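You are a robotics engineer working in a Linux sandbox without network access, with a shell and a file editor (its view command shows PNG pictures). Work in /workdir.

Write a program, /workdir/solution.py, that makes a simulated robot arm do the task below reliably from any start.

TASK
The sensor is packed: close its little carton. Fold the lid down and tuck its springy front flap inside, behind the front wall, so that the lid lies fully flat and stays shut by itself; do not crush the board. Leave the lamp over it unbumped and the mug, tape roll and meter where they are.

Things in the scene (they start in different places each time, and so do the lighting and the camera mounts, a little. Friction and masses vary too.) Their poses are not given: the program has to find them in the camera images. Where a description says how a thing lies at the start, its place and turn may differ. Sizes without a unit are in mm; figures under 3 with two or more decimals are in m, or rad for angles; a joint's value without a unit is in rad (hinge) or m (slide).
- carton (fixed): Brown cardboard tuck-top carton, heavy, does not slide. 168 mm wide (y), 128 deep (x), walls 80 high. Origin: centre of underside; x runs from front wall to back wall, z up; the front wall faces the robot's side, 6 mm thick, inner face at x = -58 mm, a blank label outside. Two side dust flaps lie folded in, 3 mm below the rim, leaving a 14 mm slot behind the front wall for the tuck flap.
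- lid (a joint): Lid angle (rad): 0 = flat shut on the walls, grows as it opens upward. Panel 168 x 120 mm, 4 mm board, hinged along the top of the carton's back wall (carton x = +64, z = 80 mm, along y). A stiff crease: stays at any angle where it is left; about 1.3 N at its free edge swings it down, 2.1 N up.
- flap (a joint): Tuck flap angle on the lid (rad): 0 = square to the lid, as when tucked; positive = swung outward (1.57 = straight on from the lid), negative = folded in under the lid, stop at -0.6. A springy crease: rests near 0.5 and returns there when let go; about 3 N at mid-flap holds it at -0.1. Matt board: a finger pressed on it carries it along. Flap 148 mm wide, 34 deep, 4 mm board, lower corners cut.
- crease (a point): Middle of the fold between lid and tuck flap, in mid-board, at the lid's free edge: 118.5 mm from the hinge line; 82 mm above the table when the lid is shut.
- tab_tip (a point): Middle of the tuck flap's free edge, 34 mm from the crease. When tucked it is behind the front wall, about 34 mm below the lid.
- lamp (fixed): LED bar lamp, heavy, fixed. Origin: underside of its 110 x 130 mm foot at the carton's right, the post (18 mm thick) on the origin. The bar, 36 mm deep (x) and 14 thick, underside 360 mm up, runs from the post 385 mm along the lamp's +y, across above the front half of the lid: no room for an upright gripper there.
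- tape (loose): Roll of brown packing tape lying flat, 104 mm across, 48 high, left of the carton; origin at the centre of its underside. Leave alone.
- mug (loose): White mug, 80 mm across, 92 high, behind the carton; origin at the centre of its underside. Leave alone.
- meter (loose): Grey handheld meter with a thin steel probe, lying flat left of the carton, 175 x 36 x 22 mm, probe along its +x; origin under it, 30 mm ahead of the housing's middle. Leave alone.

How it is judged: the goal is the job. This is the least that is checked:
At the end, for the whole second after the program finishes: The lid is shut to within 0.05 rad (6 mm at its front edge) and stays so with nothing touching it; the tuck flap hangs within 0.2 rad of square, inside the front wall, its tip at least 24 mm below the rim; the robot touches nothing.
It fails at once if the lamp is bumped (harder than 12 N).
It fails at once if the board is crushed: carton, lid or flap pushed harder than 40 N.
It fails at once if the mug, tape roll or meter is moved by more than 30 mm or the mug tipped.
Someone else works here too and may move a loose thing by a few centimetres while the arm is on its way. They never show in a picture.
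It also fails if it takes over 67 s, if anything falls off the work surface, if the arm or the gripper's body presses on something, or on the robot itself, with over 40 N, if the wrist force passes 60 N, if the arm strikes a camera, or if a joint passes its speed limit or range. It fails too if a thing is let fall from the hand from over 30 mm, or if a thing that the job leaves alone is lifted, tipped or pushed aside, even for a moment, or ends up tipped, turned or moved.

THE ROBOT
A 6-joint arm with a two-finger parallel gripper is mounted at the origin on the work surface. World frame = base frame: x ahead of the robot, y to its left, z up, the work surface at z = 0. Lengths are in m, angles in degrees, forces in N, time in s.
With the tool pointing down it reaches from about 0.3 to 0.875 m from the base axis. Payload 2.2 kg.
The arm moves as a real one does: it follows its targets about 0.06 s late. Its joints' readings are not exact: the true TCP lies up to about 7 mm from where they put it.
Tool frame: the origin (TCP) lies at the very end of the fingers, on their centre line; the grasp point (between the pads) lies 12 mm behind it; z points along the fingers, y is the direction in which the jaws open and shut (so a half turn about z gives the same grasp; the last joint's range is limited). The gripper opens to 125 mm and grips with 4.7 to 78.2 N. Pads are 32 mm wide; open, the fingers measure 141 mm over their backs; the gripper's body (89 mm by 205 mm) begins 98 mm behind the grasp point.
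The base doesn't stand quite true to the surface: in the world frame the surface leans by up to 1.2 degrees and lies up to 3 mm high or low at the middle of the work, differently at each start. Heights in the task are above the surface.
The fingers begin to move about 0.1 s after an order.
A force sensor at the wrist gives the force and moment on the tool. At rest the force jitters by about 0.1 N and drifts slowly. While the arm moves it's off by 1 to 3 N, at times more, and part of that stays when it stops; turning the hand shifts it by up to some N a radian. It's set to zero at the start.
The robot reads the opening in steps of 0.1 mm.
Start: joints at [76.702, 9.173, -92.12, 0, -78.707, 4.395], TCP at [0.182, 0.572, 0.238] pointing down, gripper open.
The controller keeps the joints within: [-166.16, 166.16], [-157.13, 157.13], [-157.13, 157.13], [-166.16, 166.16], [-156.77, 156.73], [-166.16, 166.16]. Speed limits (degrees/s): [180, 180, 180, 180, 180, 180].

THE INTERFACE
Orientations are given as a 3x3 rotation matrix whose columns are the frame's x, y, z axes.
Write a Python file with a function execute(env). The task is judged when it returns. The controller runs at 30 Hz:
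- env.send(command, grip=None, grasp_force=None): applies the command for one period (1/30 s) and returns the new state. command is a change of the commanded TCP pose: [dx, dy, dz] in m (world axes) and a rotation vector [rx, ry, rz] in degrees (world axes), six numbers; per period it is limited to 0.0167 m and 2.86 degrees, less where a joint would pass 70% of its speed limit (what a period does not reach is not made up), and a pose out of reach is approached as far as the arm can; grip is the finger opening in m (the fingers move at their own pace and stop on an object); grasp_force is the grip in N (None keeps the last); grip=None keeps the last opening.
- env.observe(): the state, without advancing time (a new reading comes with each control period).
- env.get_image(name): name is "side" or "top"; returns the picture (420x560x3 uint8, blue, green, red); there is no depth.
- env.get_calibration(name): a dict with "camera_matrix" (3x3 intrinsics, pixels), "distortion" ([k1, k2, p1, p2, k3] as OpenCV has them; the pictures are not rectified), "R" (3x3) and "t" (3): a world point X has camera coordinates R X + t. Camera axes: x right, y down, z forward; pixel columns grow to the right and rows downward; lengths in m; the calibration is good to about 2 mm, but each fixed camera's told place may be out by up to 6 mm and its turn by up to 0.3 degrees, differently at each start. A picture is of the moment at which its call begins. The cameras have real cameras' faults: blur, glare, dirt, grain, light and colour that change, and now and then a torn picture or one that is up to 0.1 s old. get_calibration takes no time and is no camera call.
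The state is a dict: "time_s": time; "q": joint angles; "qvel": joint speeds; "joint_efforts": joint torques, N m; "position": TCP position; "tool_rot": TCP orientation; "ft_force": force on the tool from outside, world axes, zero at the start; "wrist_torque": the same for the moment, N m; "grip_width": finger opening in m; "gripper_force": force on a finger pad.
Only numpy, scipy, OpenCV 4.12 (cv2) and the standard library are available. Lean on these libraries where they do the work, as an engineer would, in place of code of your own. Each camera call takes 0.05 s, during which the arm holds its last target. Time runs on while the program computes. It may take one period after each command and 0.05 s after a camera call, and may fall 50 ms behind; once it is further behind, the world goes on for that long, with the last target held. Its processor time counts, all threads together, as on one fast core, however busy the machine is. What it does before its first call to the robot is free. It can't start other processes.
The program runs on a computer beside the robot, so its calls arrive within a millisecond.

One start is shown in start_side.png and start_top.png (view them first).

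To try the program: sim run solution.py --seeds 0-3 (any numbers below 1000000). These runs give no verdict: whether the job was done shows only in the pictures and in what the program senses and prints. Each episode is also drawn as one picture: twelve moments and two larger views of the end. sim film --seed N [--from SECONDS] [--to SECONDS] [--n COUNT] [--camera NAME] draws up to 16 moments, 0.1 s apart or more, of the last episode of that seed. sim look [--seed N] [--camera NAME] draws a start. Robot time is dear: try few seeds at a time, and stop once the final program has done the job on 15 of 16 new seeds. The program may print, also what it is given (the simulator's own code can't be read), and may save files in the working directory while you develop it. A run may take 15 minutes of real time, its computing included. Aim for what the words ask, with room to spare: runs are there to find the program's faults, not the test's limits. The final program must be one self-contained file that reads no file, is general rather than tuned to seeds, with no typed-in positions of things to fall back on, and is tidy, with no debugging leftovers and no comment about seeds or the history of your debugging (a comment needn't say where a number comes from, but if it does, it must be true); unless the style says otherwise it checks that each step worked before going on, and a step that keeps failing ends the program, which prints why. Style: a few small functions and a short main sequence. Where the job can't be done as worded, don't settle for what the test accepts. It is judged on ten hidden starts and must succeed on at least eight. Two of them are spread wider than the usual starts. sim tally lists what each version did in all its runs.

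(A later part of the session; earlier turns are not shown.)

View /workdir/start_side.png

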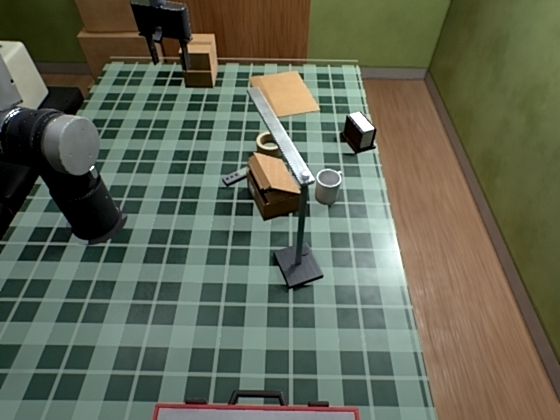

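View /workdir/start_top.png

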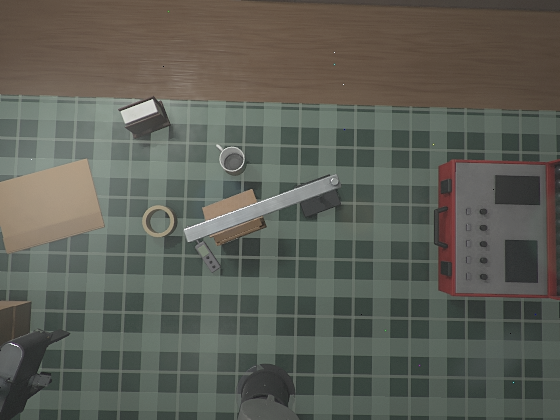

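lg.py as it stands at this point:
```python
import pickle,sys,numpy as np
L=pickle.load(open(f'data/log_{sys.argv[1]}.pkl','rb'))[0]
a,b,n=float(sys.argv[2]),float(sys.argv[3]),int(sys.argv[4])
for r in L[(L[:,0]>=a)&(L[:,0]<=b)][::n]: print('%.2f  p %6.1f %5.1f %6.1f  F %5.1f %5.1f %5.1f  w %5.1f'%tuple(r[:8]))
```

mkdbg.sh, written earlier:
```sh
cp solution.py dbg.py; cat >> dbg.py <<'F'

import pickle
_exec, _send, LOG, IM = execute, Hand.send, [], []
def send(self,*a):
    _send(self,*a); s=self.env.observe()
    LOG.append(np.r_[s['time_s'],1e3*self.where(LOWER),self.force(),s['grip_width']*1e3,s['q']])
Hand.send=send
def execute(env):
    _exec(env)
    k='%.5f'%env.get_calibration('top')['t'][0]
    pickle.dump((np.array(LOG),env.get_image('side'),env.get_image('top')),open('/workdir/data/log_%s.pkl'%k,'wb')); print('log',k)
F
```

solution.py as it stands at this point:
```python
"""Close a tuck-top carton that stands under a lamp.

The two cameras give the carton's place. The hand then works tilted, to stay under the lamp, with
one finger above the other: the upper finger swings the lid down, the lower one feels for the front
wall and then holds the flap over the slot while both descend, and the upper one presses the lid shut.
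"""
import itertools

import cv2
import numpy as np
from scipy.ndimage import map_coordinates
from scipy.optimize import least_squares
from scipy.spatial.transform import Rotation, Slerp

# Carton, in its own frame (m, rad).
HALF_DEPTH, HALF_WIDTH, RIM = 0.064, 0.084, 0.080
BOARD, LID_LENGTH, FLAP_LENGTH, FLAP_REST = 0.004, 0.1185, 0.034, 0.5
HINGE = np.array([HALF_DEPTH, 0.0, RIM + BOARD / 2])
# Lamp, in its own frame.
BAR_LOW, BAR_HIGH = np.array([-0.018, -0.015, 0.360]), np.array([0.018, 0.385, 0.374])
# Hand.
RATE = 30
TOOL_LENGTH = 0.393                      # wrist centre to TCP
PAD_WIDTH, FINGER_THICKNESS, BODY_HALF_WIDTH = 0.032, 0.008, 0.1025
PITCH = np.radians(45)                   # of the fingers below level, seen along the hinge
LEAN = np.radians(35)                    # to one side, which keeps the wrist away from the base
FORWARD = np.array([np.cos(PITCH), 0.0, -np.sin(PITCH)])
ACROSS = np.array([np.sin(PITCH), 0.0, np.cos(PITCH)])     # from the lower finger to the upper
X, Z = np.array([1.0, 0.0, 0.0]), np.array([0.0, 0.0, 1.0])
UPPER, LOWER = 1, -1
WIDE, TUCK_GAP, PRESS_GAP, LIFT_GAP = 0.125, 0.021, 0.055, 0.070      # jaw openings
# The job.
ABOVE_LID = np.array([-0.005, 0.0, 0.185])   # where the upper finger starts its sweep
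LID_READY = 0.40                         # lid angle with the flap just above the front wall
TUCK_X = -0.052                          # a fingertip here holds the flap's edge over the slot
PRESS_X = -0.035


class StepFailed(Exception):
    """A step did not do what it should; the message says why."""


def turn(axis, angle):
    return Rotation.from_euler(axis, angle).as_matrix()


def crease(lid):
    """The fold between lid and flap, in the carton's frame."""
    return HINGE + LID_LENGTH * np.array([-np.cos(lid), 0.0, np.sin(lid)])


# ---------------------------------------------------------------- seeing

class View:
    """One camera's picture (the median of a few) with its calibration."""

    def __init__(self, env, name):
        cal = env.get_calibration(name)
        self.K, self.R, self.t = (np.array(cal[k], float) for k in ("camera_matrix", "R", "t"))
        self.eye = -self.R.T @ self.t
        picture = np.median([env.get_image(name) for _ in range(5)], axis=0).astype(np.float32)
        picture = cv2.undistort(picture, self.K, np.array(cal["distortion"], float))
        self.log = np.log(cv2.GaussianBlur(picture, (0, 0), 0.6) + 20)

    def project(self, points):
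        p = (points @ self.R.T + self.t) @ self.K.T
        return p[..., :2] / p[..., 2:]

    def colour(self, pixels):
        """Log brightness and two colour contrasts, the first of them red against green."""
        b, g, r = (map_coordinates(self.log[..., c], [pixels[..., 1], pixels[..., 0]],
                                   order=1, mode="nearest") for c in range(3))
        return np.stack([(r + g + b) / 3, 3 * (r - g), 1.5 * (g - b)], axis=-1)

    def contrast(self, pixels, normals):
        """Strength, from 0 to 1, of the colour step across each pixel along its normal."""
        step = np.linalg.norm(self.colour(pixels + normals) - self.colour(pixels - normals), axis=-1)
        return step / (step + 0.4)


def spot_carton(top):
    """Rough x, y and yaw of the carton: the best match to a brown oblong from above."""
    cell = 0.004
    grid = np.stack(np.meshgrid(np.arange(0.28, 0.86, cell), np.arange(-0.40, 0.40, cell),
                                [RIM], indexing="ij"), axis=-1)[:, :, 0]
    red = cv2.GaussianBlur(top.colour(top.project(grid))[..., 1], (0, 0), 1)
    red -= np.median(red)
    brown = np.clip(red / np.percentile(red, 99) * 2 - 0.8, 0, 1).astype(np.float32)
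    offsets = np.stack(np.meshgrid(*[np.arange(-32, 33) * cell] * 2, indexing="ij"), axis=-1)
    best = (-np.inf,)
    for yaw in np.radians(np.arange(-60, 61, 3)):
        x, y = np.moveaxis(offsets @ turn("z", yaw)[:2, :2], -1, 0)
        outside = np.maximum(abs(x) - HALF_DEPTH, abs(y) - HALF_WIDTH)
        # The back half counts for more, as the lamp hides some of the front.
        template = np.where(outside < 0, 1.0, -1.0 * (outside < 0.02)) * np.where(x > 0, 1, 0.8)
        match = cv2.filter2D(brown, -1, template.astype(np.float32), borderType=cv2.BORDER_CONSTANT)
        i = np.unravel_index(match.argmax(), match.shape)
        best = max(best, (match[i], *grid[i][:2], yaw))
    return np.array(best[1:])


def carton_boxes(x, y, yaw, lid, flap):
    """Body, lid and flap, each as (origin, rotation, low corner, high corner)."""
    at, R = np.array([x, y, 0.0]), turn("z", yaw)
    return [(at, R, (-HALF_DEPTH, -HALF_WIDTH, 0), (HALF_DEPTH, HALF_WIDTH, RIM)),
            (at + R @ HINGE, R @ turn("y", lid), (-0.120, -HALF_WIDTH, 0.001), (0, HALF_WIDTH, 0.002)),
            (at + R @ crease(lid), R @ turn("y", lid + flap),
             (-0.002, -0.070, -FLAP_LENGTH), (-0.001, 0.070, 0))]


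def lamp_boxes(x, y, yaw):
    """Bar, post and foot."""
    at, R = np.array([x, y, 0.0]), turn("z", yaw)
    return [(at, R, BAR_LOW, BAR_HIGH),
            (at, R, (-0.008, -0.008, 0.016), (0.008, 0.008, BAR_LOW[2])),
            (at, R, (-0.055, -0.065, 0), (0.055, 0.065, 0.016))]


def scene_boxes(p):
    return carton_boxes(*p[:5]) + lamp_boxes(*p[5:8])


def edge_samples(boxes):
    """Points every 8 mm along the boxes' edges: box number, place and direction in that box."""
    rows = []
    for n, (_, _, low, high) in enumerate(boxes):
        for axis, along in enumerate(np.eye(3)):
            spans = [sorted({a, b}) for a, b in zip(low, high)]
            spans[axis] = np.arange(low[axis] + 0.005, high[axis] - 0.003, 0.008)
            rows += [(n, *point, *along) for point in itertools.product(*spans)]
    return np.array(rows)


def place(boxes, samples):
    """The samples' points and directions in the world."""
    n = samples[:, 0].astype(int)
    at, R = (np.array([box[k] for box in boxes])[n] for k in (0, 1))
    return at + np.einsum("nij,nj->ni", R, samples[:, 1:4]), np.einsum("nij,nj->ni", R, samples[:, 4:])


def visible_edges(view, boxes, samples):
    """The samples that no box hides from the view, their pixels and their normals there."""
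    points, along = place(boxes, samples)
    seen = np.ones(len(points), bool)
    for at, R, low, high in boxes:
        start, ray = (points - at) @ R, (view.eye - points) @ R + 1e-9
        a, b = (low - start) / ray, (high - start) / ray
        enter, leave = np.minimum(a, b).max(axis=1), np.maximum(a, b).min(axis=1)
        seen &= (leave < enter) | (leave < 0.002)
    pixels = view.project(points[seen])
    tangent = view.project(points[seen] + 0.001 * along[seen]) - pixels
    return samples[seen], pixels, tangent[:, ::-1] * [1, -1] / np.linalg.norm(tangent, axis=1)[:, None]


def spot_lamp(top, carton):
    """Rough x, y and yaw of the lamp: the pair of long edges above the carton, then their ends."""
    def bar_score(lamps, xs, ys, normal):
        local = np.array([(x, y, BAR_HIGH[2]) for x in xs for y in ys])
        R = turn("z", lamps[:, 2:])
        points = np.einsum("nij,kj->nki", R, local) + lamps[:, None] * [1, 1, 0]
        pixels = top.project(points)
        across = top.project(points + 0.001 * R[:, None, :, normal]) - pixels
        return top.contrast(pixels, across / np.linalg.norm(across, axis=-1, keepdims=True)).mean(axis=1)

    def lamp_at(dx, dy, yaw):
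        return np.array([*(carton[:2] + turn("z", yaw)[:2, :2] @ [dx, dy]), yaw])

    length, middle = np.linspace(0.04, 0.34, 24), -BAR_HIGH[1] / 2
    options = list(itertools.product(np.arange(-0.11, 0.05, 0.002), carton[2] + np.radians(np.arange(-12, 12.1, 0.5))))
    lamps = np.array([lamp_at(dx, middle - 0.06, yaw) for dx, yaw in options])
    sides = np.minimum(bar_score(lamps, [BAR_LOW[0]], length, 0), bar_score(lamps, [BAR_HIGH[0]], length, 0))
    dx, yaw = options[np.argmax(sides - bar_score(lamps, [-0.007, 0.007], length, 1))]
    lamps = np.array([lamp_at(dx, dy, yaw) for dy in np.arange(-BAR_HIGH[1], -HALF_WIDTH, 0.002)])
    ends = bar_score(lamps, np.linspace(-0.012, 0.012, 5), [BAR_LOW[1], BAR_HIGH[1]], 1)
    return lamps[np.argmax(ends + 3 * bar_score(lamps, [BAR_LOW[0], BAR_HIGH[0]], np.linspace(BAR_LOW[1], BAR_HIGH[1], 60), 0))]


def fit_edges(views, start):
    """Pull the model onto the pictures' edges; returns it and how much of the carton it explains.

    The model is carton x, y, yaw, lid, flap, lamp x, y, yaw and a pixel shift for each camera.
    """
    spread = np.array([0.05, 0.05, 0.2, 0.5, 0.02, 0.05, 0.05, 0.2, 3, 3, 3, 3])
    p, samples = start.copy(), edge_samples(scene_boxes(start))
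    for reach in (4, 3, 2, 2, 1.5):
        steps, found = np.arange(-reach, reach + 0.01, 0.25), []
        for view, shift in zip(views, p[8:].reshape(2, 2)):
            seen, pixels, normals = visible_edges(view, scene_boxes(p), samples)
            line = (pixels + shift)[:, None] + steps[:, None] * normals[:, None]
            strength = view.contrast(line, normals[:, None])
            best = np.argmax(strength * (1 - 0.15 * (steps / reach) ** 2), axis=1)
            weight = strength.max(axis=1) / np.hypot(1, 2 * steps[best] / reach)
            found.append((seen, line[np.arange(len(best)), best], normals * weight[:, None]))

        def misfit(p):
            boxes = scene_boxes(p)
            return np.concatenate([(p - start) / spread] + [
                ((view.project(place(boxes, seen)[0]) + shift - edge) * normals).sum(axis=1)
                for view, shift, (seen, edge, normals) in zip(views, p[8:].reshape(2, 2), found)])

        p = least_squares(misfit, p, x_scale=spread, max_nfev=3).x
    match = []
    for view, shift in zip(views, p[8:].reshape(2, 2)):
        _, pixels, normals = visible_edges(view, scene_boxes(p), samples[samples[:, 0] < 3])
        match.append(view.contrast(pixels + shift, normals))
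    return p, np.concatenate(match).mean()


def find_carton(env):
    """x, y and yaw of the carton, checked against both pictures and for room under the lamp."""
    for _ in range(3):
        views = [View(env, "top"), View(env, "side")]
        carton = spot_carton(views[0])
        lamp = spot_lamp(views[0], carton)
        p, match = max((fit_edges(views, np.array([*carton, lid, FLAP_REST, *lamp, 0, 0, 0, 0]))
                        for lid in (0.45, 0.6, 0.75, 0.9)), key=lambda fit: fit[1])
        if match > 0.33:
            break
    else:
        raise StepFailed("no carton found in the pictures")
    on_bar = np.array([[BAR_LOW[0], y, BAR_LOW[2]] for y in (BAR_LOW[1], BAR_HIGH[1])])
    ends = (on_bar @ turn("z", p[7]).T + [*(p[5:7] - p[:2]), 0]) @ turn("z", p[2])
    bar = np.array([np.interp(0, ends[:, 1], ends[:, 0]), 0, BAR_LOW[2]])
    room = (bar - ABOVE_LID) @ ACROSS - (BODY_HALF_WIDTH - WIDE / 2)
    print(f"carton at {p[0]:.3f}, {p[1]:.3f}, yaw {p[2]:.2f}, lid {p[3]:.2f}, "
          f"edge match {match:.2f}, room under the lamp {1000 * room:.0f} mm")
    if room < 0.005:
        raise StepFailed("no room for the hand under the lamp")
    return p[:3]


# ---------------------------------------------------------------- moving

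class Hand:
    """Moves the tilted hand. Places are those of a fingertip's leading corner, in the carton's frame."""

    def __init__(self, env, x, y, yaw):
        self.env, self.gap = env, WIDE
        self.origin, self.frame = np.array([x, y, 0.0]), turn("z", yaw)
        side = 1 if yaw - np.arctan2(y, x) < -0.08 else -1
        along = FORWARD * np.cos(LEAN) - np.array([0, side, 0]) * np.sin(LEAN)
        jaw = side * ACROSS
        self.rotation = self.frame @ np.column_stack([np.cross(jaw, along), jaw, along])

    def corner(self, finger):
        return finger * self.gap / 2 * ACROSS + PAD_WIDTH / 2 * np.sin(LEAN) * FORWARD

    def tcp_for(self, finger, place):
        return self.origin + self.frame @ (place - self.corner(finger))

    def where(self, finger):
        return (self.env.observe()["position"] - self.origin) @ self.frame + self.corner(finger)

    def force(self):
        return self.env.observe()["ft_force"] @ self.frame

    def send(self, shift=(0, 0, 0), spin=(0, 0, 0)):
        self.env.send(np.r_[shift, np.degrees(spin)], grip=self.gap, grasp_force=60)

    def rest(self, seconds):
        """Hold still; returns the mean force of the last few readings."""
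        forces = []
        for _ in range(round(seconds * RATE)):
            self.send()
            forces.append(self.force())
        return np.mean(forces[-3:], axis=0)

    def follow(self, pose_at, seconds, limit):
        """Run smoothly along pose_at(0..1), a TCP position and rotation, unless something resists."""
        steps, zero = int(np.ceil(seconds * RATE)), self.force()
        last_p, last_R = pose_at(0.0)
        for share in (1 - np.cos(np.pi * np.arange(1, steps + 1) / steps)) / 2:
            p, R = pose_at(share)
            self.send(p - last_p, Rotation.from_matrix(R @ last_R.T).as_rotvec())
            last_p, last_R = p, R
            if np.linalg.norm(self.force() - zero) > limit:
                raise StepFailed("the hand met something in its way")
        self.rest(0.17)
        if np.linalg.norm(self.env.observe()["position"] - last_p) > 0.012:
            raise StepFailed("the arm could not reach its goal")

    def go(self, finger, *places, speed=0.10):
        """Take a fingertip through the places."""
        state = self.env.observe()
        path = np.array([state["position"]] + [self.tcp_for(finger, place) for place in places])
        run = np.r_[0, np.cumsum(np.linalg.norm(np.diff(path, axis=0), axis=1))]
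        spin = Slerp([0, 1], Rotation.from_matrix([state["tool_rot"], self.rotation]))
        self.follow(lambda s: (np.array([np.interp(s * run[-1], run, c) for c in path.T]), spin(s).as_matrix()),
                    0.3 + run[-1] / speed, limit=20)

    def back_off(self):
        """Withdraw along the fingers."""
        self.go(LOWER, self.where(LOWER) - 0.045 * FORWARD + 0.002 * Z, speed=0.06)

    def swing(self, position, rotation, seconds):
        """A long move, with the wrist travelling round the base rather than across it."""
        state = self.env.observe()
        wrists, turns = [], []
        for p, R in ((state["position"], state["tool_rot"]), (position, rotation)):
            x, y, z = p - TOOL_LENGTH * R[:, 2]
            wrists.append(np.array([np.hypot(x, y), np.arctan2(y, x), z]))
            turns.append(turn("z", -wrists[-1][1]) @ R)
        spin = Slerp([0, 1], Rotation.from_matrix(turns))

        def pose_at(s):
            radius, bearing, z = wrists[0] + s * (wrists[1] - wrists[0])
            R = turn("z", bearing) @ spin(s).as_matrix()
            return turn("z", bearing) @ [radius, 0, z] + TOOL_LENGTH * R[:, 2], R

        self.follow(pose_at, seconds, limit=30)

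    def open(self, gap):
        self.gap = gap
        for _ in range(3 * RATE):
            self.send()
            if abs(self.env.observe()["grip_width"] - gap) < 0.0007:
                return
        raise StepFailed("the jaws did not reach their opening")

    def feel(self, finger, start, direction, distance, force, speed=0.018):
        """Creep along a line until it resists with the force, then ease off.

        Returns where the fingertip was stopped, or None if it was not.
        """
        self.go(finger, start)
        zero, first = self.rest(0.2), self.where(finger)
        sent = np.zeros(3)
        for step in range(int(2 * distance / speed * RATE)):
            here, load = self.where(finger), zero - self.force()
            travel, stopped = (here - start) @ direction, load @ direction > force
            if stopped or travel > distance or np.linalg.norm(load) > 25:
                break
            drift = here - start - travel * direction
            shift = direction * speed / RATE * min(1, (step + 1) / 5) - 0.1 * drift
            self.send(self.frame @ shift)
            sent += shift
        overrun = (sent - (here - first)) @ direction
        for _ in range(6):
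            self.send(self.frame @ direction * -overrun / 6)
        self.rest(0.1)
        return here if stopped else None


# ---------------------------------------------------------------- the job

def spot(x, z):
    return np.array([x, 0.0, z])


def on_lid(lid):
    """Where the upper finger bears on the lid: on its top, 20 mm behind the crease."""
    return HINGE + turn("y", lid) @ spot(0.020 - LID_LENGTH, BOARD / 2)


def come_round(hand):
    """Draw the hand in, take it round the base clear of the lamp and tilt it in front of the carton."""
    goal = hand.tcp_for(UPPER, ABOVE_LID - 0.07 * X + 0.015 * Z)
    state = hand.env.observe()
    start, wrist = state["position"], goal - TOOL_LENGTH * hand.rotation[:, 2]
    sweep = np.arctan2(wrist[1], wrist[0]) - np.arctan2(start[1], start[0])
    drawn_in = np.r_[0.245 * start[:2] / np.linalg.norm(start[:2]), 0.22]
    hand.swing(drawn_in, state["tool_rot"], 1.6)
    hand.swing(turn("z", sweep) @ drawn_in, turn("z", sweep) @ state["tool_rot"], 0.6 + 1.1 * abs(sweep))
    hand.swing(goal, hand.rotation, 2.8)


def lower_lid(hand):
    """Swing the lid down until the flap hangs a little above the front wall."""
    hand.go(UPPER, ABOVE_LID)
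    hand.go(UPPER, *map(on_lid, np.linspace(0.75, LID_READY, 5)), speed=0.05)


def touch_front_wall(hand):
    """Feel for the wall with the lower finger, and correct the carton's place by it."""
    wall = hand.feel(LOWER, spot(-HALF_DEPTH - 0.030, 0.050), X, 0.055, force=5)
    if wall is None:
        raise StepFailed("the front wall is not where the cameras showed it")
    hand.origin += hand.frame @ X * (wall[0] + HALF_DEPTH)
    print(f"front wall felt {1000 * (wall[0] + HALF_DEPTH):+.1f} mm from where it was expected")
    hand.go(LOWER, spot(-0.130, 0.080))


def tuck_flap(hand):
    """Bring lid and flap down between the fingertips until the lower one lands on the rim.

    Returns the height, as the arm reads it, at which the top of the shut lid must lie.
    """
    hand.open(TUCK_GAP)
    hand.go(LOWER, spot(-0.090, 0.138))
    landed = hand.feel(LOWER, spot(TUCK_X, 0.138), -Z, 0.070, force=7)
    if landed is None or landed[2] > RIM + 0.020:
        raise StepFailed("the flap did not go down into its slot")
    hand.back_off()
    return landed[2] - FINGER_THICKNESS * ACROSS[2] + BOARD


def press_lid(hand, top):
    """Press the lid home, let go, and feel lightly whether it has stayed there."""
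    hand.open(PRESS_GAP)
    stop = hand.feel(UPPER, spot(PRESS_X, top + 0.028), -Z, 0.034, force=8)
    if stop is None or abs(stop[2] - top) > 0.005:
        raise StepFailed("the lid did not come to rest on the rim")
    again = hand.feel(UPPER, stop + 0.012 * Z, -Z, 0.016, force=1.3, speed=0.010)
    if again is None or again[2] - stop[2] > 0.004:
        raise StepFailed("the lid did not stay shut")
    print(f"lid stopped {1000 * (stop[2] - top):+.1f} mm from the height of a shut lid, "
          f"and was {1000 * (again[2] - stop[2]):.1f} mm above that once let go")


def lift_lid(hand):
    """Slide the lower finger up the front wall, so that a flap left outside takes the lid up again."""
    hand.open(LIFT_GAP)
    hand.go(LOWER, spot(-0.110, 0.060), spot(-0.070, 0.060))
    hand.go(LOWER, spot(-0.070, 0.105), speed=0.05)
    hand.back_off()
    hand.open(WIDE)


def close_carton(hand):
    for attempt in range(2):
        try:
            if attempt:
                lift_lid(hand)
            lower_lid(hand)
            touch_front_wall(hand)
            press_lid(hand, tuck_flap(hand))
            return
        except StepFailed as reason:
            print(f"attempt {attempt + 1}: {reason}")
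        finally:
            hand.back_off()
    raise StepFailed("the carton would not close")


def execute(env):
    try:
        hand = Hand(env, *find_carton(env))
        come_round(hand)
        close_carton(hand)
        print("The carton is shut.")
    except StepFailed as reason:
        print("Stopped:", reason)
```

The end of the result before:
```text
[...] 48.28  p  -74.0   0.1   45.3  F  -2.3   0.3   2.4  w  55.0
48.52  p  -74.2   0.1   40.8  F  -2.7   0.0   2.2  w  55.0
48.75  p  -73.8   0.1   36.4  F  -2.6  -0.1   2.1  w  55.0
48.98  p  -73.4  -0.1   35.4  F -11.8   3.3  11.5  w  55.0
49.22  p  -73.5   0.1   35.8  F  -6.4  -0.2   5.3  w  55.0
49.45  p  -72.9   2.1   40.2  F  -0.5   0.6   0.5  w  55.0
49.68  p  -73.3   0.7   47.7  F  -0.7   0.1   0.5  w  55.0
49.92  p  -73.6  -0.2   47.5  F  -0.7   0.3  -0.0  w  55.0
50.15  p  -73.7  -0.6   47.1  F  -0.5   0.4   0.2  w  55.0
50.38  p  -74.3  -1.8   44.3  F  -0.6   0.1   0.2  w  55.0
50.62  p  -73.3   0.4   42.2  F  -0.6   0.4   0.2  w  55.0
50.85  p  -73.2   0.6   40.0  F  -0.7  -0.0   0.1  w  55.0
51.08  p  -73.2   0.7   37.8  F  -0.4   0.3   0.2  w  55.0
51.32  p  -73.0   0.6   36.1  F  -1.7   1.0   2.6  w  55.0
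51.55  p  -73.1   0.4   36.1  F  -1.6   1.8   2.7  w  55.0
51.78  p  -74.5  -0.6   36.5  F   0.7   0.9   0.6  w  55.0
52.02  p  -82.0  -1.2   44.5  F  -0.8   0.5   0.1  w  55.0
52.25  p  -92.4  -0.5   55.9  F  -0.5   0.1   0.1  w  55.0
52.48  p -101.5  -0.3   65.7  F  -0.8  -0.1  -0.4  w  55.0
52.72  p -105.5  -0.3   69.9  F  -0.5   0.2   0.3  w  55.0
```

```bash
cd /workdir; python3 - <<'E'
s=open('solution.py').read()
def rep(a,b):
    global s
    assert a in s,a
    s=s.replace(a,b)
a=s.index("WIDE, TUCK_GAP");b=s.index("\n\nclass StepFailed")
s=s[:a]+'''WIDE, HALF_OPEN, PRESS_GAP, TUCK_GAP = 0.125, 0.070, 0.055, 0.021     # jaw openings
# The job, in the carton's frame.
ABOVE_LID = np.array([-0.005, 0.0, 0.185])     # where the upper finger starts to lower the lid
ABOVE_FLAP = np.array([-0.052, 0.0, 0.142])    # going straight down from here steers the flap into its slot
LID_READY = 0.51                               # at this angle that path meets the flap near its middle
ON_RIM = RIM + FINGER_THICKNESS * ACROSS[2]    # height of the lower fingertip with its back on the rim
PRESS_X = -0.035
'''+s[b:]
rep('''    room = (bar - ABOVE_LID) @ ACROSS - (BODY_HALF_WIDTH - WIDE / 2)
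''','''    room = bar @ ACROSS - (ABOVE_FLAP @ ACROSS + TUCK_GAP / 2 + BODY_HALF_WIDTH)
''')
a=s.index("def lower_lid(");b=s.index("def execute(")
s=s[:a]+'''def lower_lid(hand):
    """Swing the lid most of the way to its ready angle."""
    hand.go(UPPER, ABOVE_LID)
    hand.go(UPPER, *map(on_lid, np.linspace(0.75, LID_READY + 0.05, 3)), speed=0.05)


def touch_front_wall(hand):
    """Feel for the wall with the lower finger, and correct the carton's place by it."""
    wall = hand.feel(LOWER, spot(-HALF_DEPTH - 0.030, 0.050), X, 0.055, force=5)
    if wall is None:
        raise StepFailed("the front wall is not where the cameras showed it")
    hand.origin += hand.frame @ X * (wall[0] + HALF_DEPTH)
    print(f"front wall felt {1000 * (wall[0] + HALF_DEPTH):+.1f} mm from where it was expected")


def touch_rim(hand):
    """Slide the lower finger up under the flap, lifting the lid if it is low, and feel for the rim."""
    hand.go(LOWER, spot(-0.110, 0.050))
    hand.open(HALF_OPEN)
    hand.go(LOWER, spot(-0.072, 0.075), spot(-0.072, 0.115), speed=0.06)
    rim = hand.feel(LOWER, spot(ABOVE_FLAP[0] - 0.002, 0.115), -Z, 0.050, force=6)
    if rim is None:
        raise StepFailed("the rim is not where it should be")
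    hand.origin += Z * (rim[2] - ON_RIM)
    print(f"rim felt {1000 * (rim[2] - ON_RIM):+.1f} mm from where it was expected")


def ready_lid(hand):
    """Bring the lid down to its ready angle, and clear the flap."""
    hand.go(LOWER, spot(-0.058, 0.096), spot(-0.072, 0.096), speed=0.06)
    hand.go(UPPER, on_lid(LID_READY), speed=0.04)
    hand.back_off()


def tuck_flap(hand):
    """Carry flap and lid down on the fingertips until the lower one lands on the rim."""
    hand.open(TUCK_GAP)
    hand.go(LOWER, ABOVE_FLAP - 0.035 * X)
    landed = hand.feel(LOWER, ABOVE_FLAP, -Z, ABOVE_FLAP[2] - RIM, force=7)
    hand.back_off()
    if landed is None or abs(landed[2] - ON_RIM) > 0.004:
        raise StepFailed("the flap did not go down into its slot")


def press_lid(hand):
    """Press the lid home, let go, and feel lightly whether it has stayed there."""
    top = RIM + BOARD
    hand.open(PRESS_GAP)
    stop = hand.feel(UPPER, spot(PRESS_X, top + 0.028), -Z, 0.034, force=8)
    if stop is None or abs(stop[2] - top) > 0.003:
        raise StepFailed("the lid did not come to rest on the rim")
    again = hand.feel(UPPER, stop + 0.010 * Z, -Z, 0.014, force=1.3, speed=0.010)
    if again is None or again[2] - stop[2] > 0.003:
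        raise StepFailed("the lid did not stay shut")
    print(f"lid stopped {1000 * (stop[2] - top):+.1f} mm from the height of a shut lid, "
          f"and was {1000 * (again[2] - stop[2]):.1f} mm above that once let go")


def close_carton(hand):
    """Tuck and press; a second try starts by lifting the lid again."""
    for attempt in (1, 2):
        try:
            touch_rim(hand)
            ready_lid(hand)
            tuck_flap(hand)
            press_lid(hand)
            return
        except StepFailed as reason:
            print(f"try {attempt}: {reason}")
        finally:
            hand.back_off()
    raise StepFailed("the carton would not close")


'''+s[b:]
rep("        close_carton(hand)\n","        lower_lid(hand)\n        touch_front_wall(hand)\n        close_carton(hand)\n")
rep("spot(-0.072, 0.075), spot(-0.072, 0.115), speed","spot(-0.072, 0.075), spot(-0.072, 0.105), speed")
rep("ABOVE_FLAP[0] - 0.002, 0.115), -Z, 0.050","ABOVE_FLAP[0] - 0.002, 0.105), -Z, 0.040")
open('solution.py','w').write(s)
E
sh mkdbg.sh; sim run dbg.py --seeds 6,20,22 --film
```

```text
seed 6: ran (38.14 s, 0.88 s of it while the program computed)
  peaks (forces smoothed over 0.04 s; joint_speed as a share of its limit): {'wrist_N': 15.28, 'joint_speed': 0.37}
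  printed:
    carton at 0.515, -0.123, yaw -0.10, lid 0.63, edge match 0.56, room under the lamp 58 mm
    front wall felt -9.1 mm from where it was expected
    rim felt -0.2 mm from where it was expected
    lid stopped -0.4 mm from the height of a shut lid, and was 0.6 mm above that once let go
    The carton is shut.
    log -0.03489
seed 20: ran (38.8 s, 0.87 s of it while the program computed)
  peaks (forces smoothed over 0.04 s; joint_speed as a share of its limit): {'wrist_N': 18.02, 'joint_speed': 0.36}
  printed:
    carton at 0.592, -0.001, yaw 0.02, lid 0.49, edge match 0.59, room under the lamp 33 mm
    front wall felt +9.3 mm from where it was expected
    rim felt -5.7 mm from where it was expected
    lid stopped +1.2 mm from the height of a shut lid, and was 0.7 mm above that once let go
    The carton is shut.
    log -0.03673
seed 22: ran (38.76 s, 0.82 s of it while the program computed)
  peaks (forces smoothed over 0.04 s; joint_speed as a share of its limit): {'wrist_N': 12.6, 'joint_speed': 0.37}
  printed:
    carton at 0.511, -0.182, yaw 0.14, lid 0.64, edge match 0.53, room under the lamp 39 mm
    front wall felt -3.2 mm from where it was expected
    rim felt -3.8 mm from where it was expected
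    lid stopped +0.2 mm from the height of a shut lid, and was 0.5 mm above that once let go
    The carton is shut.
    log 0.00384
seed 6 drawn, picture: /workdir/pics/film_34_6.png
seed 20 drawn, picture: /workdir/pics/film_34_20.png
seed 22 drawn, picture: /workdir/pics/film_34_22.png
3 run
```

View /workdir/pics/film_34_6.png

```bash
cd /workdir; python3 lg.py -0.03673 10 39 5
```

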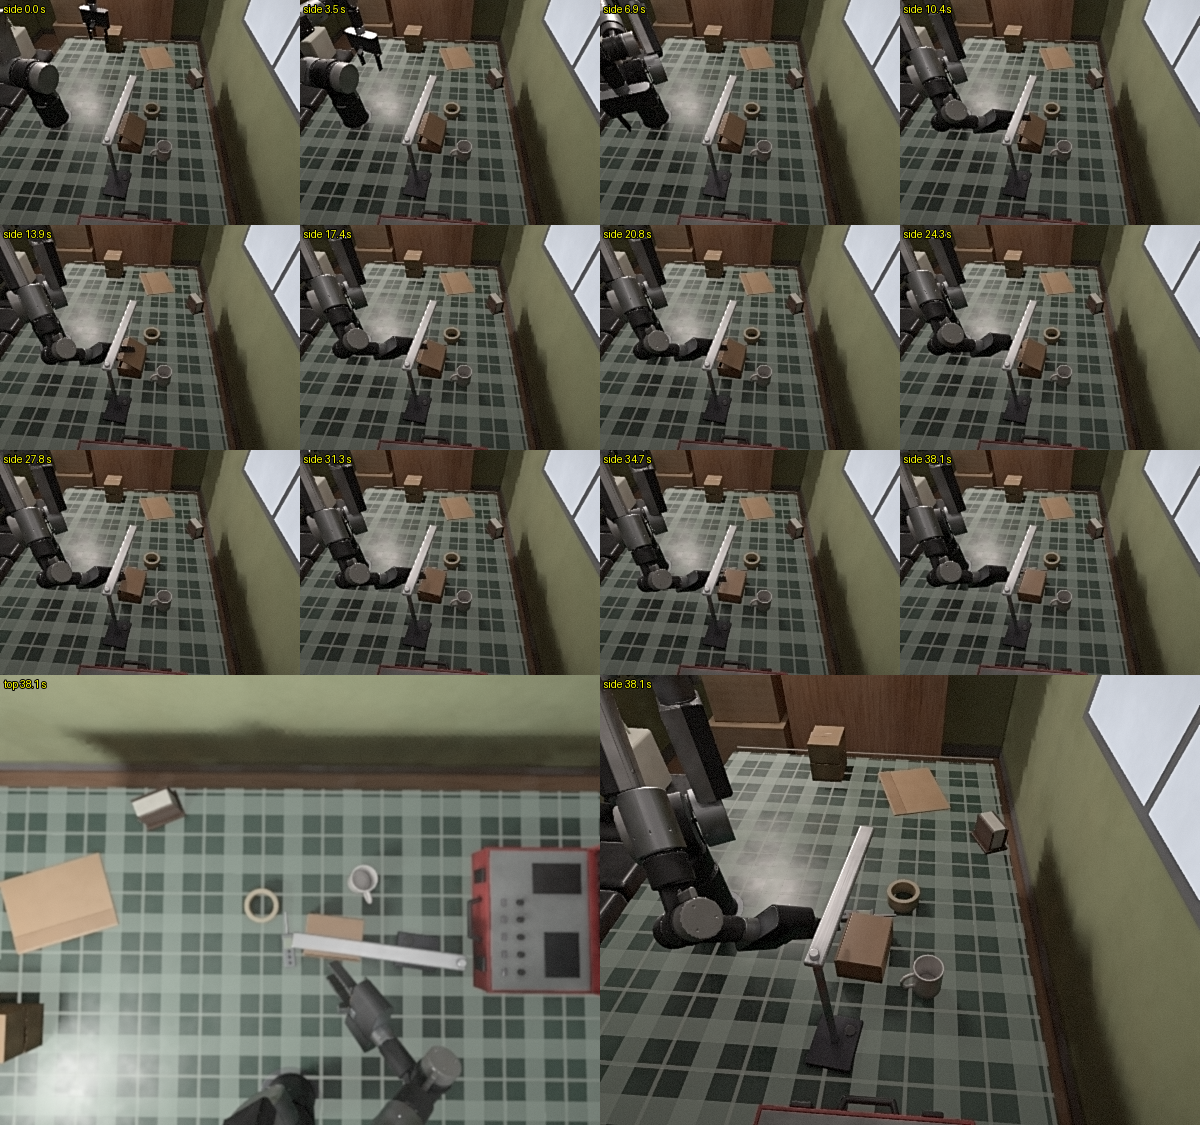

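```text
10.00  p  -98.9   0.5   98.0  F   0.9  -1.3  -0.1  w 125.0
10.17  p  -93.4   0.5   96.9  F   0.7  -1.3  -0.3  w 125.0
10.33  p  -93.4   0.5   96.9  F   0.4  -1.4  -0.2  w 125.0
10.50  p  -92.8   0.3   96.8  F   0.6  -1.5   0.4  w 125.0
10.67  p  -92.6   0.3   92.2  F   0.6  -1.1   0.0  w 125.0
10.83  p  -93.6   0.2   83.6  F   0.5  -1.1   0.0  w 125.0
11.00  p  -94.3  -0.0   73.8  F   0.9  -1.5  -0.1  w 125.0
11.17  p  -94.9  -0.2   63.7  F   0.7  -1.1   0.0  w 125.0
11.33  p -100.2  -0.1   56.4  F   0.2  -1.2  -0.0  w 125.0
11.50  p -104.2  -0.4   51.4  F   0.8  -1.5  -0.3  w 125.0
11.67  p -106.5  -0.3   48.2  F   0.7  -1.3  -0.1  w 125.0
11.83  p -106.6  -0.3   48.0  F   0.8  -1.2   0.0  w 125.0
12.00  p -106.5  -0.3   47.6  F   0.3  -1.7   0.1  w 125.0
12.17  p -100.0  -0.3   48.5  F   0.9  -1.3  -0.4  w 125.0
12.33  p  -94.1  -0.0   49.8  F   1.0  -1.5  -0.0  w 125.0
12.50  p  -94.1   0.2   49.8  F   0.3  -1.5  -0.3  w 125.0
12.67  p  -94.1   0.2   49.8  F   0.4  -1.4  -0.3  w 125.0
12.83  p  -93.9   0.3   49.7  F   0.1  -1.3  -0.6  w 125.0
13.00  p  -90.3  -0.2   50.3  F   0.4  -1.3  -0.1  w 125.0
13.17  p  -87.4   0.1   49.9  F   0.2  -1.0  -0.4  w 125.0
13.33  p  -84.4   0.1   49.9  F   0.3  -1.4  -0.2  w 125.0
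13.50  p  -81.4   0.0   50.0  F   0.4  -1.4  -0.0  w 125.0
13.67  p  -78.4   0.0   50.0  F   0.2  -1.2  -0.1  w 125.0
13.83  p  -75.4  -0.0   50.0  F   0.5  -1.1  -0.3  w 125.0
14.00  p  -72.4  -0.0   50.0  F   0.5  -1.4  -0.3  w 125.0
14.17  p  -69.4  -0.0   50.0  F   0.3  -1.3  -0.3  w 125.0
14.33  p  -66.4  -0.0   50.0  F   0.6  -1.1  -0.2  w 125.0
14.50  p  -63.4   0.0   50.0  F   0.6  -1.2  -0.1  w 125.0
14.67  p  -60.4   0.0   50.0  F   0.5  -1.4  -0.1  w 125.0
14.83  p  -57.4  -0.0   50.0  F   0.2  -1.1   0.1  w 125.0
15.00  p  -54.9   0.2   49.8  F  -2.6  -2.6   1.5  w 125.0
15.17  p  -54.5   0.3   49.6  F  -9.2  -5.8   6.2  w 125.0
15.33  p  -54.7   0.3   49.7  F  -6.3  -4.6   3.3  w 125.0
15.50  p  -64.6   0.1   50.0  F   0.8  -1.0  -0.1  w 125.0
15.67  p  -75.9   0.1   50.5  F   1.3  -1.7  -0.6  w 125.0
15.83  p  -92.3  -0.2   50.5  F   0.6  -0.8  -0.6  w 125.0
16.00  p -105.5  -0.6   50.6  F   0.3  -1.3  -0.4  w 125.0
16.17  p -110.1  -0.7   50.6  F   0.4  -1.2  -0.4  w 125.0
16.33  p  -90.6  -0.8   70.0  F   0.6  -1.4  -0.3  w 125.0
16.50  p  -90.7  -0.7   69.9  F   0.7  -1.4  -0.3  w  99.4
16.67  p  -90.4  -0.8   70.0  F   2.1  -1.4   0.2  w  71.4
16.83  p  -90.3  -0.8   70.0  F   2.1  -1.8   0.5  w  70.1
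17.00  p  -88.6   1.1   70.2  F   0.3  -1.1  -0.2  w  70.0
17.17  p  -80.0   0.8   72.4  F   0.3  -1.3   0.0  w  70.0
17.33  p  -72.2   0.8   77.2  F   1.2  -1.9  -0.8  w  70.0
17.50  p  -72.0   0.3   89.8  F   0.8  -1.9   0.3  w  70.0
17.67  p  -73.1   0.6   98.4  F  -1.1  -1.3  -1.2  w  70.0
17.83  p  -73.1   0.7  103.4  F  -1.0  -1.4  -1.5  w  70.0
18.00  p  -72.9   0.7  104.3  F  -0.9  -1.3  -1.6  w  70.0
18.17  p  -72.2   0.8  104.6  F  -2.3  -1.9  -1.6  w  70.0
18.33  p  -64.1   0.7  105.1  F  -1.5  -1.4  -1.8  w  70.0
18.50  p  -55.3   0.6  105.1  F  -1.5  -1.0  -1.5  w  70.0
18.67  p  -53.7   0.6  105.1  F  -1.8  -0.7  -1.4  w  70.0
18.83  p  -53.7   0.5  105.0  F  -1.7  -0.3  -1.3  w  70.0
19.00  p  -53.6   0.5  105.2  F  -1.7  -0.1  -1.5  w  70.0
19.17  p  -52.7  -0.2  104.2  F  -0.6  -0.7  -0.5  w  70.0
19.33  p  -52.6  -1.4  101.1  F   0.8  -1.4   0.2  w  70.0
19.50  p  -54.2  -0.2   97.3  F   0.4  -1.3  -0.3  w  70.0
19.67  p  -54.6   0.2   93.9  F   0.8  -1.5  -0.3  w  70.0
19.83  p  -54.8   0.4   90.5  F   0.5  -1.4   0.1  w  70.0
20.00  p  -55.0   0.6   87.0  F   0.7  -1.2  -0.3  w  70.0
20.17  p  -54.5   0.3   84.0  F   0.5  -1.3  -0.4  w  70.0
20.33  p  -53.8  -0.2   81.4  F   0.6  -1.1   0.2  w  70.0
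20.50  p  -52.9  -0.0   80.0  F   0.3  -1.7   4.6  w  70.0
20.67  p  -52.8  -0.1   79.8  F   1.0  -1.0   3.5  w  70.0
20.83  p  -53.1  -0.6   86.0  F   2.3  -0.2   0.5  w  70.0
21.00  p  -54.1  -1.5   87.2  F   1.3  -1.9  -0.7  w  70.0
21.17  p  -58.0  -0.0   94.1  F   0.6  -1.3  -0.4  w  70.0
21.33  p  -65.8   0.2   96.2  F   0.3  -1.2   0.1  w  70.0
21.50  p  -72.2   0.3   95.6  F   0.4  -1.0  -0.5  w  70.0
21.67  p  -72.9   0.2   95.8  F   0.6  -1.4  -0.3  w  70.0
21.83  p  -72.9   0.3   95.7  F   0.9  -1.3   0.2  w  70.0
22.00  p  -73.3   1.3   91.7  F   0.4  -1.7   0.3  w  70.0
22.17  p  -72.0   0.7   86.1  F   0.7  -1.2   0.2  w  70.0
22.33  p  -70.6   0.6   83.3  F   0.1  -1.1   2.0  w  70.0
22.50  p  -70.5   0.4   82.4  F   0.7  -0.8   1.3  w  70.0
22.67  p  -70.5   0.3   82.5  F   0.7  -0.1   0.1  w  70.0
22.83  p  -72.6  -0.7   86.3  F   1.1  -1.4  -0.4  w  70.0
23.00  p  -79.6   0.0   92.8  F   0.7  -1.1  -0.5  w  70.0
23.17  p  -87.3   0.1  100.9  F   1.0  -1.4  -0.7  w  70.0
23.33  p  -94.6   0.1  108.6  F   0.5  -1.3  -0.7  w  70.0
23.50  p  -99.9   0.1  114.1  F   0.5  -1.3  -0.1  w  70.0
23.67  p -102.1   0.1  116.4  F   0.5  -1.3  -0.2  w  70.0
23.83  p  -84.8   0.2  133.7  F   0.9  -1.4  -0.3  w  70.0
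24.00  p  -84.8   0.1  133.6  F   0.7  -1.5  -0.5  w  52.9
24.17  p  -84.8   0.2  133.7  F   0.9  -1.5  -0.4  w  22.8
24.33  p  -85.0   0.3  133.5  F   0.9  -1.4  -0.6  w  21.0
24.50  p  -86.2   0.5  137.5  F   0.4  -1.1  -0.5  w  21.0
24.67  p  -86.6   0.0  142.4  F   0.5  -1.2  -0.1  w  21.0
24.83  p  -87.0   0.1  142.1  F   0.6  -1.2  -0.3  w  21.0
25.00  p  -85.7   0.8  140.7  F  -0.6  -1.4  -1.0  w  21.0
25.17  p  -72.1  -0.3  141.5  F   0.2  -1.2  -0.6  w  21.0
25.33  p  -58.6   0.1  141.5  F   1.1  -1.4  -0.9  w  21.0
25.50  p  -52.0   0.3  141.5  F   1.1  -1.3  -0.0  w  21.0
25.67  p  -52.0   0.3  141.5  F   0.4  -1.5  -0.3  w  21.0
25.83  p  -51.9   0.3  141.8  F   0.6  -1.3  -0.3  w  21.0
26.00  p  -51.5   0.1  141.8  F   0.5  -1.3  -0.1  w  21.0
26.17  p  -51.5  -0.1  139.0  F   0.6  -1.4  -0.0  w  21.0
26.33  p  -51.9  -0.1  135.8  F   0.7  -1.6   0.9  w  21.0
26.50  p  -52.3  -0.1  132.3  F   0.7  -1.5   1.1  w  21.0
26.67  p  -52.4  -0.1  129.1  F  -0.0  -1.8   1.6  w  21.0
26.83  p  -52.3  -0.1  125.9  F  -0.6  -2.0   1.7  w  21.0
27.00  p  -52.2  -0.1  122.9  F  -1.1  -2.4   2.1  w  21.0
27.17  p  -52.1  -0.0  119.8  F  -1.9  -2.9   1.9  w  21.0
27.33  p  -52.1  -0.0  116.8  F  -2.5  -3.5   2.1  w  21.0
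27.50  p  -52.1   0.0  113.8  F  -3.0  -3.5   2.2  w  21.0
27.67  p  -52.1   0.0  110.7  F  -3.7  -3.8   2.4  w  21.0
27.83  p  -52.1   0.0  107.7  F  -4.1  -4.0   2.3  w  21.0
28.00  p  -52.3   0.0  104.4  F  -4.1  -4.4   2.2  w  21.0
28.17  p  -52.4   0.0  101.1  F  -4.6  -4.9   2.4  w  21.0
28.33  p  -52.6   0.0   97.7  F  -4.6  -5.0   2.1  w  21.0
28.50  p  -52.7   0.1   94.1  F  -5.3  -5.5   1.7  w  21.0
28.67  p  -52.9   0.1   90.6  F  -5.5  -5.7   1.4  w  21.0
28.83  p  -52.6   0.1   87.5  F  -6.1  -5.6   1.4  w  21.0
29.00  p  -52.0   0.1   85.1  F  -6.5  -6.1   4.2  w  21.0
29.17  p  -51.5   0.2   84.3  F -11.3  -8.2  11.8  w  21.0
29.33  p  -51.5   0.2   84.3  F -11.3  -8.1  11.5  w  21.0
29.50  p  -51.5   0.2   84.4  F  -9.4  -6.3   8.9  w  21.0
29.67  p  -53.7  -0.2   86.5  F  -0.8  -1.5  -2.6  w  21.0
29.83  p  -58.5  -0.1   95.6  F   0.7  -1.2   0.3  w  21.0
30.00  p  -66.6  -0.2  103.4  F   0.8  -1.6  -0.2  w  21.0
30.17  p  -74.1  -0.2  111.0  F   0.6  -1.0  -0.4  w  21.0
30.33  p  -79.5  -0.2  116.5  F   0.6  -1.2  -0.2  w  21.0
30.50  p  -81.7  -0.2  118.7  F   0.4  -1.4  -0.2  w  21.0
30.67  p  -93.8  -0.2  106.6  F   0.7  -1.3  -0.3  w  21.0
30.83  p  -93.8  -0.2  106.6  F   0.5  -1.5  -0.5  w  38.1
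31.00  p  -93.8  -0.2  106.6  F   0.5  -1.4  -0.4  w  54.5
31.17  p  -94.2   0.4  104.3  F  -0.4  -1.2   0.2  w  55.0
31.33  p  -88.0  -0.2   94.7  F   1.1  -1.4   0.1  w  55.0
31.50  p  -80.4   0.1   81.9  F   0.3  -1.3  -0.0  w  55.0
31.67  p  -75.2   0.3   73.3  F   0.7  -1.0  -0.5  w  55.0
31.83  p  -74.0   0.3   72.5  F   0.9  -1.2  -0.1  w  55.0
32.00  p  -73.8   0.0   73.0  F   0.5  -1.5  -0.3  w  55.0
32.17  p  -73.7   0.1   73.1  F   0.4  -1.5  -0.3  w  55.0
32.33  p  -73.7   0.3   71.0  F   0.9  -1.3  -0.5  w  55.0
32.50  p  -74.3   0.8   67.4  F   0.4  -0.8   0.1  w  55.0
32.67  p  -74.0  -0.1   64.3  F   0.4  -1.0  -0.1  w  55.0
32.83  p  -73.9  -0.4   61.3  F   0.5  -1.1  -0.3  w  55.0
33.00  p  -73.8  -0.2   58.8  F  -1.1  -2.0   1.6  w  55.0
33.17  p  -74.0  -0.1   55.4  F  -1.3  -1.9   1.9  w  55.0
33.33  p  -73.9  -0.1   52.4  F  -1.0  -1.8   1.8  w  55.0
33.50  p  -73.9  -0.0   49.3  F  -1.1  -1.8   1.5  w  55.0
33.67  p  -73.8   0.1   46.6  F  -3.5  -3.2   5.0  w  55.0
33.83  p  -73.7   0.1   46.1  F  -9.8  -5.7  12.7  w  55.0
34.00  p  -73.5  -0.1   46.6  F  -3.5  -1.2   4.0  w  55.0
34.17  p  -73.5  -0.4   47.0  F  -0.4   0.7   0.7  w  55.0
34.33  p  -72.7  -2.5   52.3  F   0.7  -1.3  -0.3  w  55.0
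34.50  p  -73.1  -1.2   56.5  F   0.6  -1.3  -0.2  w  55.0
34.67  p  -73.8  -0.4   56.2  F   0.7  -1.4  -0.3  w  55.0
34.83  p  -74.0  -0.1   56.0  F   0.7  -1.4  -0.5  w  55.0
35.00  p  -74.5   0.4   55.0  F   0.6  -1.6  -0.3  w  55.0
35.17  p  -75.1   1.4   52.8  F   0.6  -1.6  -0.1  w  55.0
35.33  p  -73.9   0.6   51.3  F   0.7  -1.5  -0.1  w  55.0
35.50  p  -73.2   0.2   49.9  F   0.6  -1.2  -0.2  w  55.0
35.67  p  -73.3   0.2   48.3  F   0.6  -1.1  -0.2  w  55.0
35.83  p  -73.3  -0.1   47.0  F   0.4  -0.9   1.1  w  55.0
36.00  p  -73.2  -0.1   46.9  F  -0.1  -1.1   2.2  w  55.0
36.17  p  -73.2  -0.2   46.9  F   0.1  -0.3   1.5  w  55.0
36.33  p  -73.5  -2.3   48.0  F   1.0  -1.7  -0.5  w  55.0
36.50  p  -78.6  -1.9   52.8  F   0.5  -1.3  -0.6  w  55.0
36.67  p  -85.8  -1.2   60.3  F   0.3  -1.7  -0.4  w  55.0
36.83  p  -93.4  -1.0   68.5  F   1.0  -1.2  -0.0  w  55.0
37.00  p -100.0  -0.9   75.5  F   0.8  -1.1  -0.2  w  55.0
37.17  p -104.2  -0.8   79.9  F   0.4  -1.4  -0.2  w  55.0
37.33  p -105.2  -0.8   80.8  F   0.8  -1.4  -0.5  w  55.0
```

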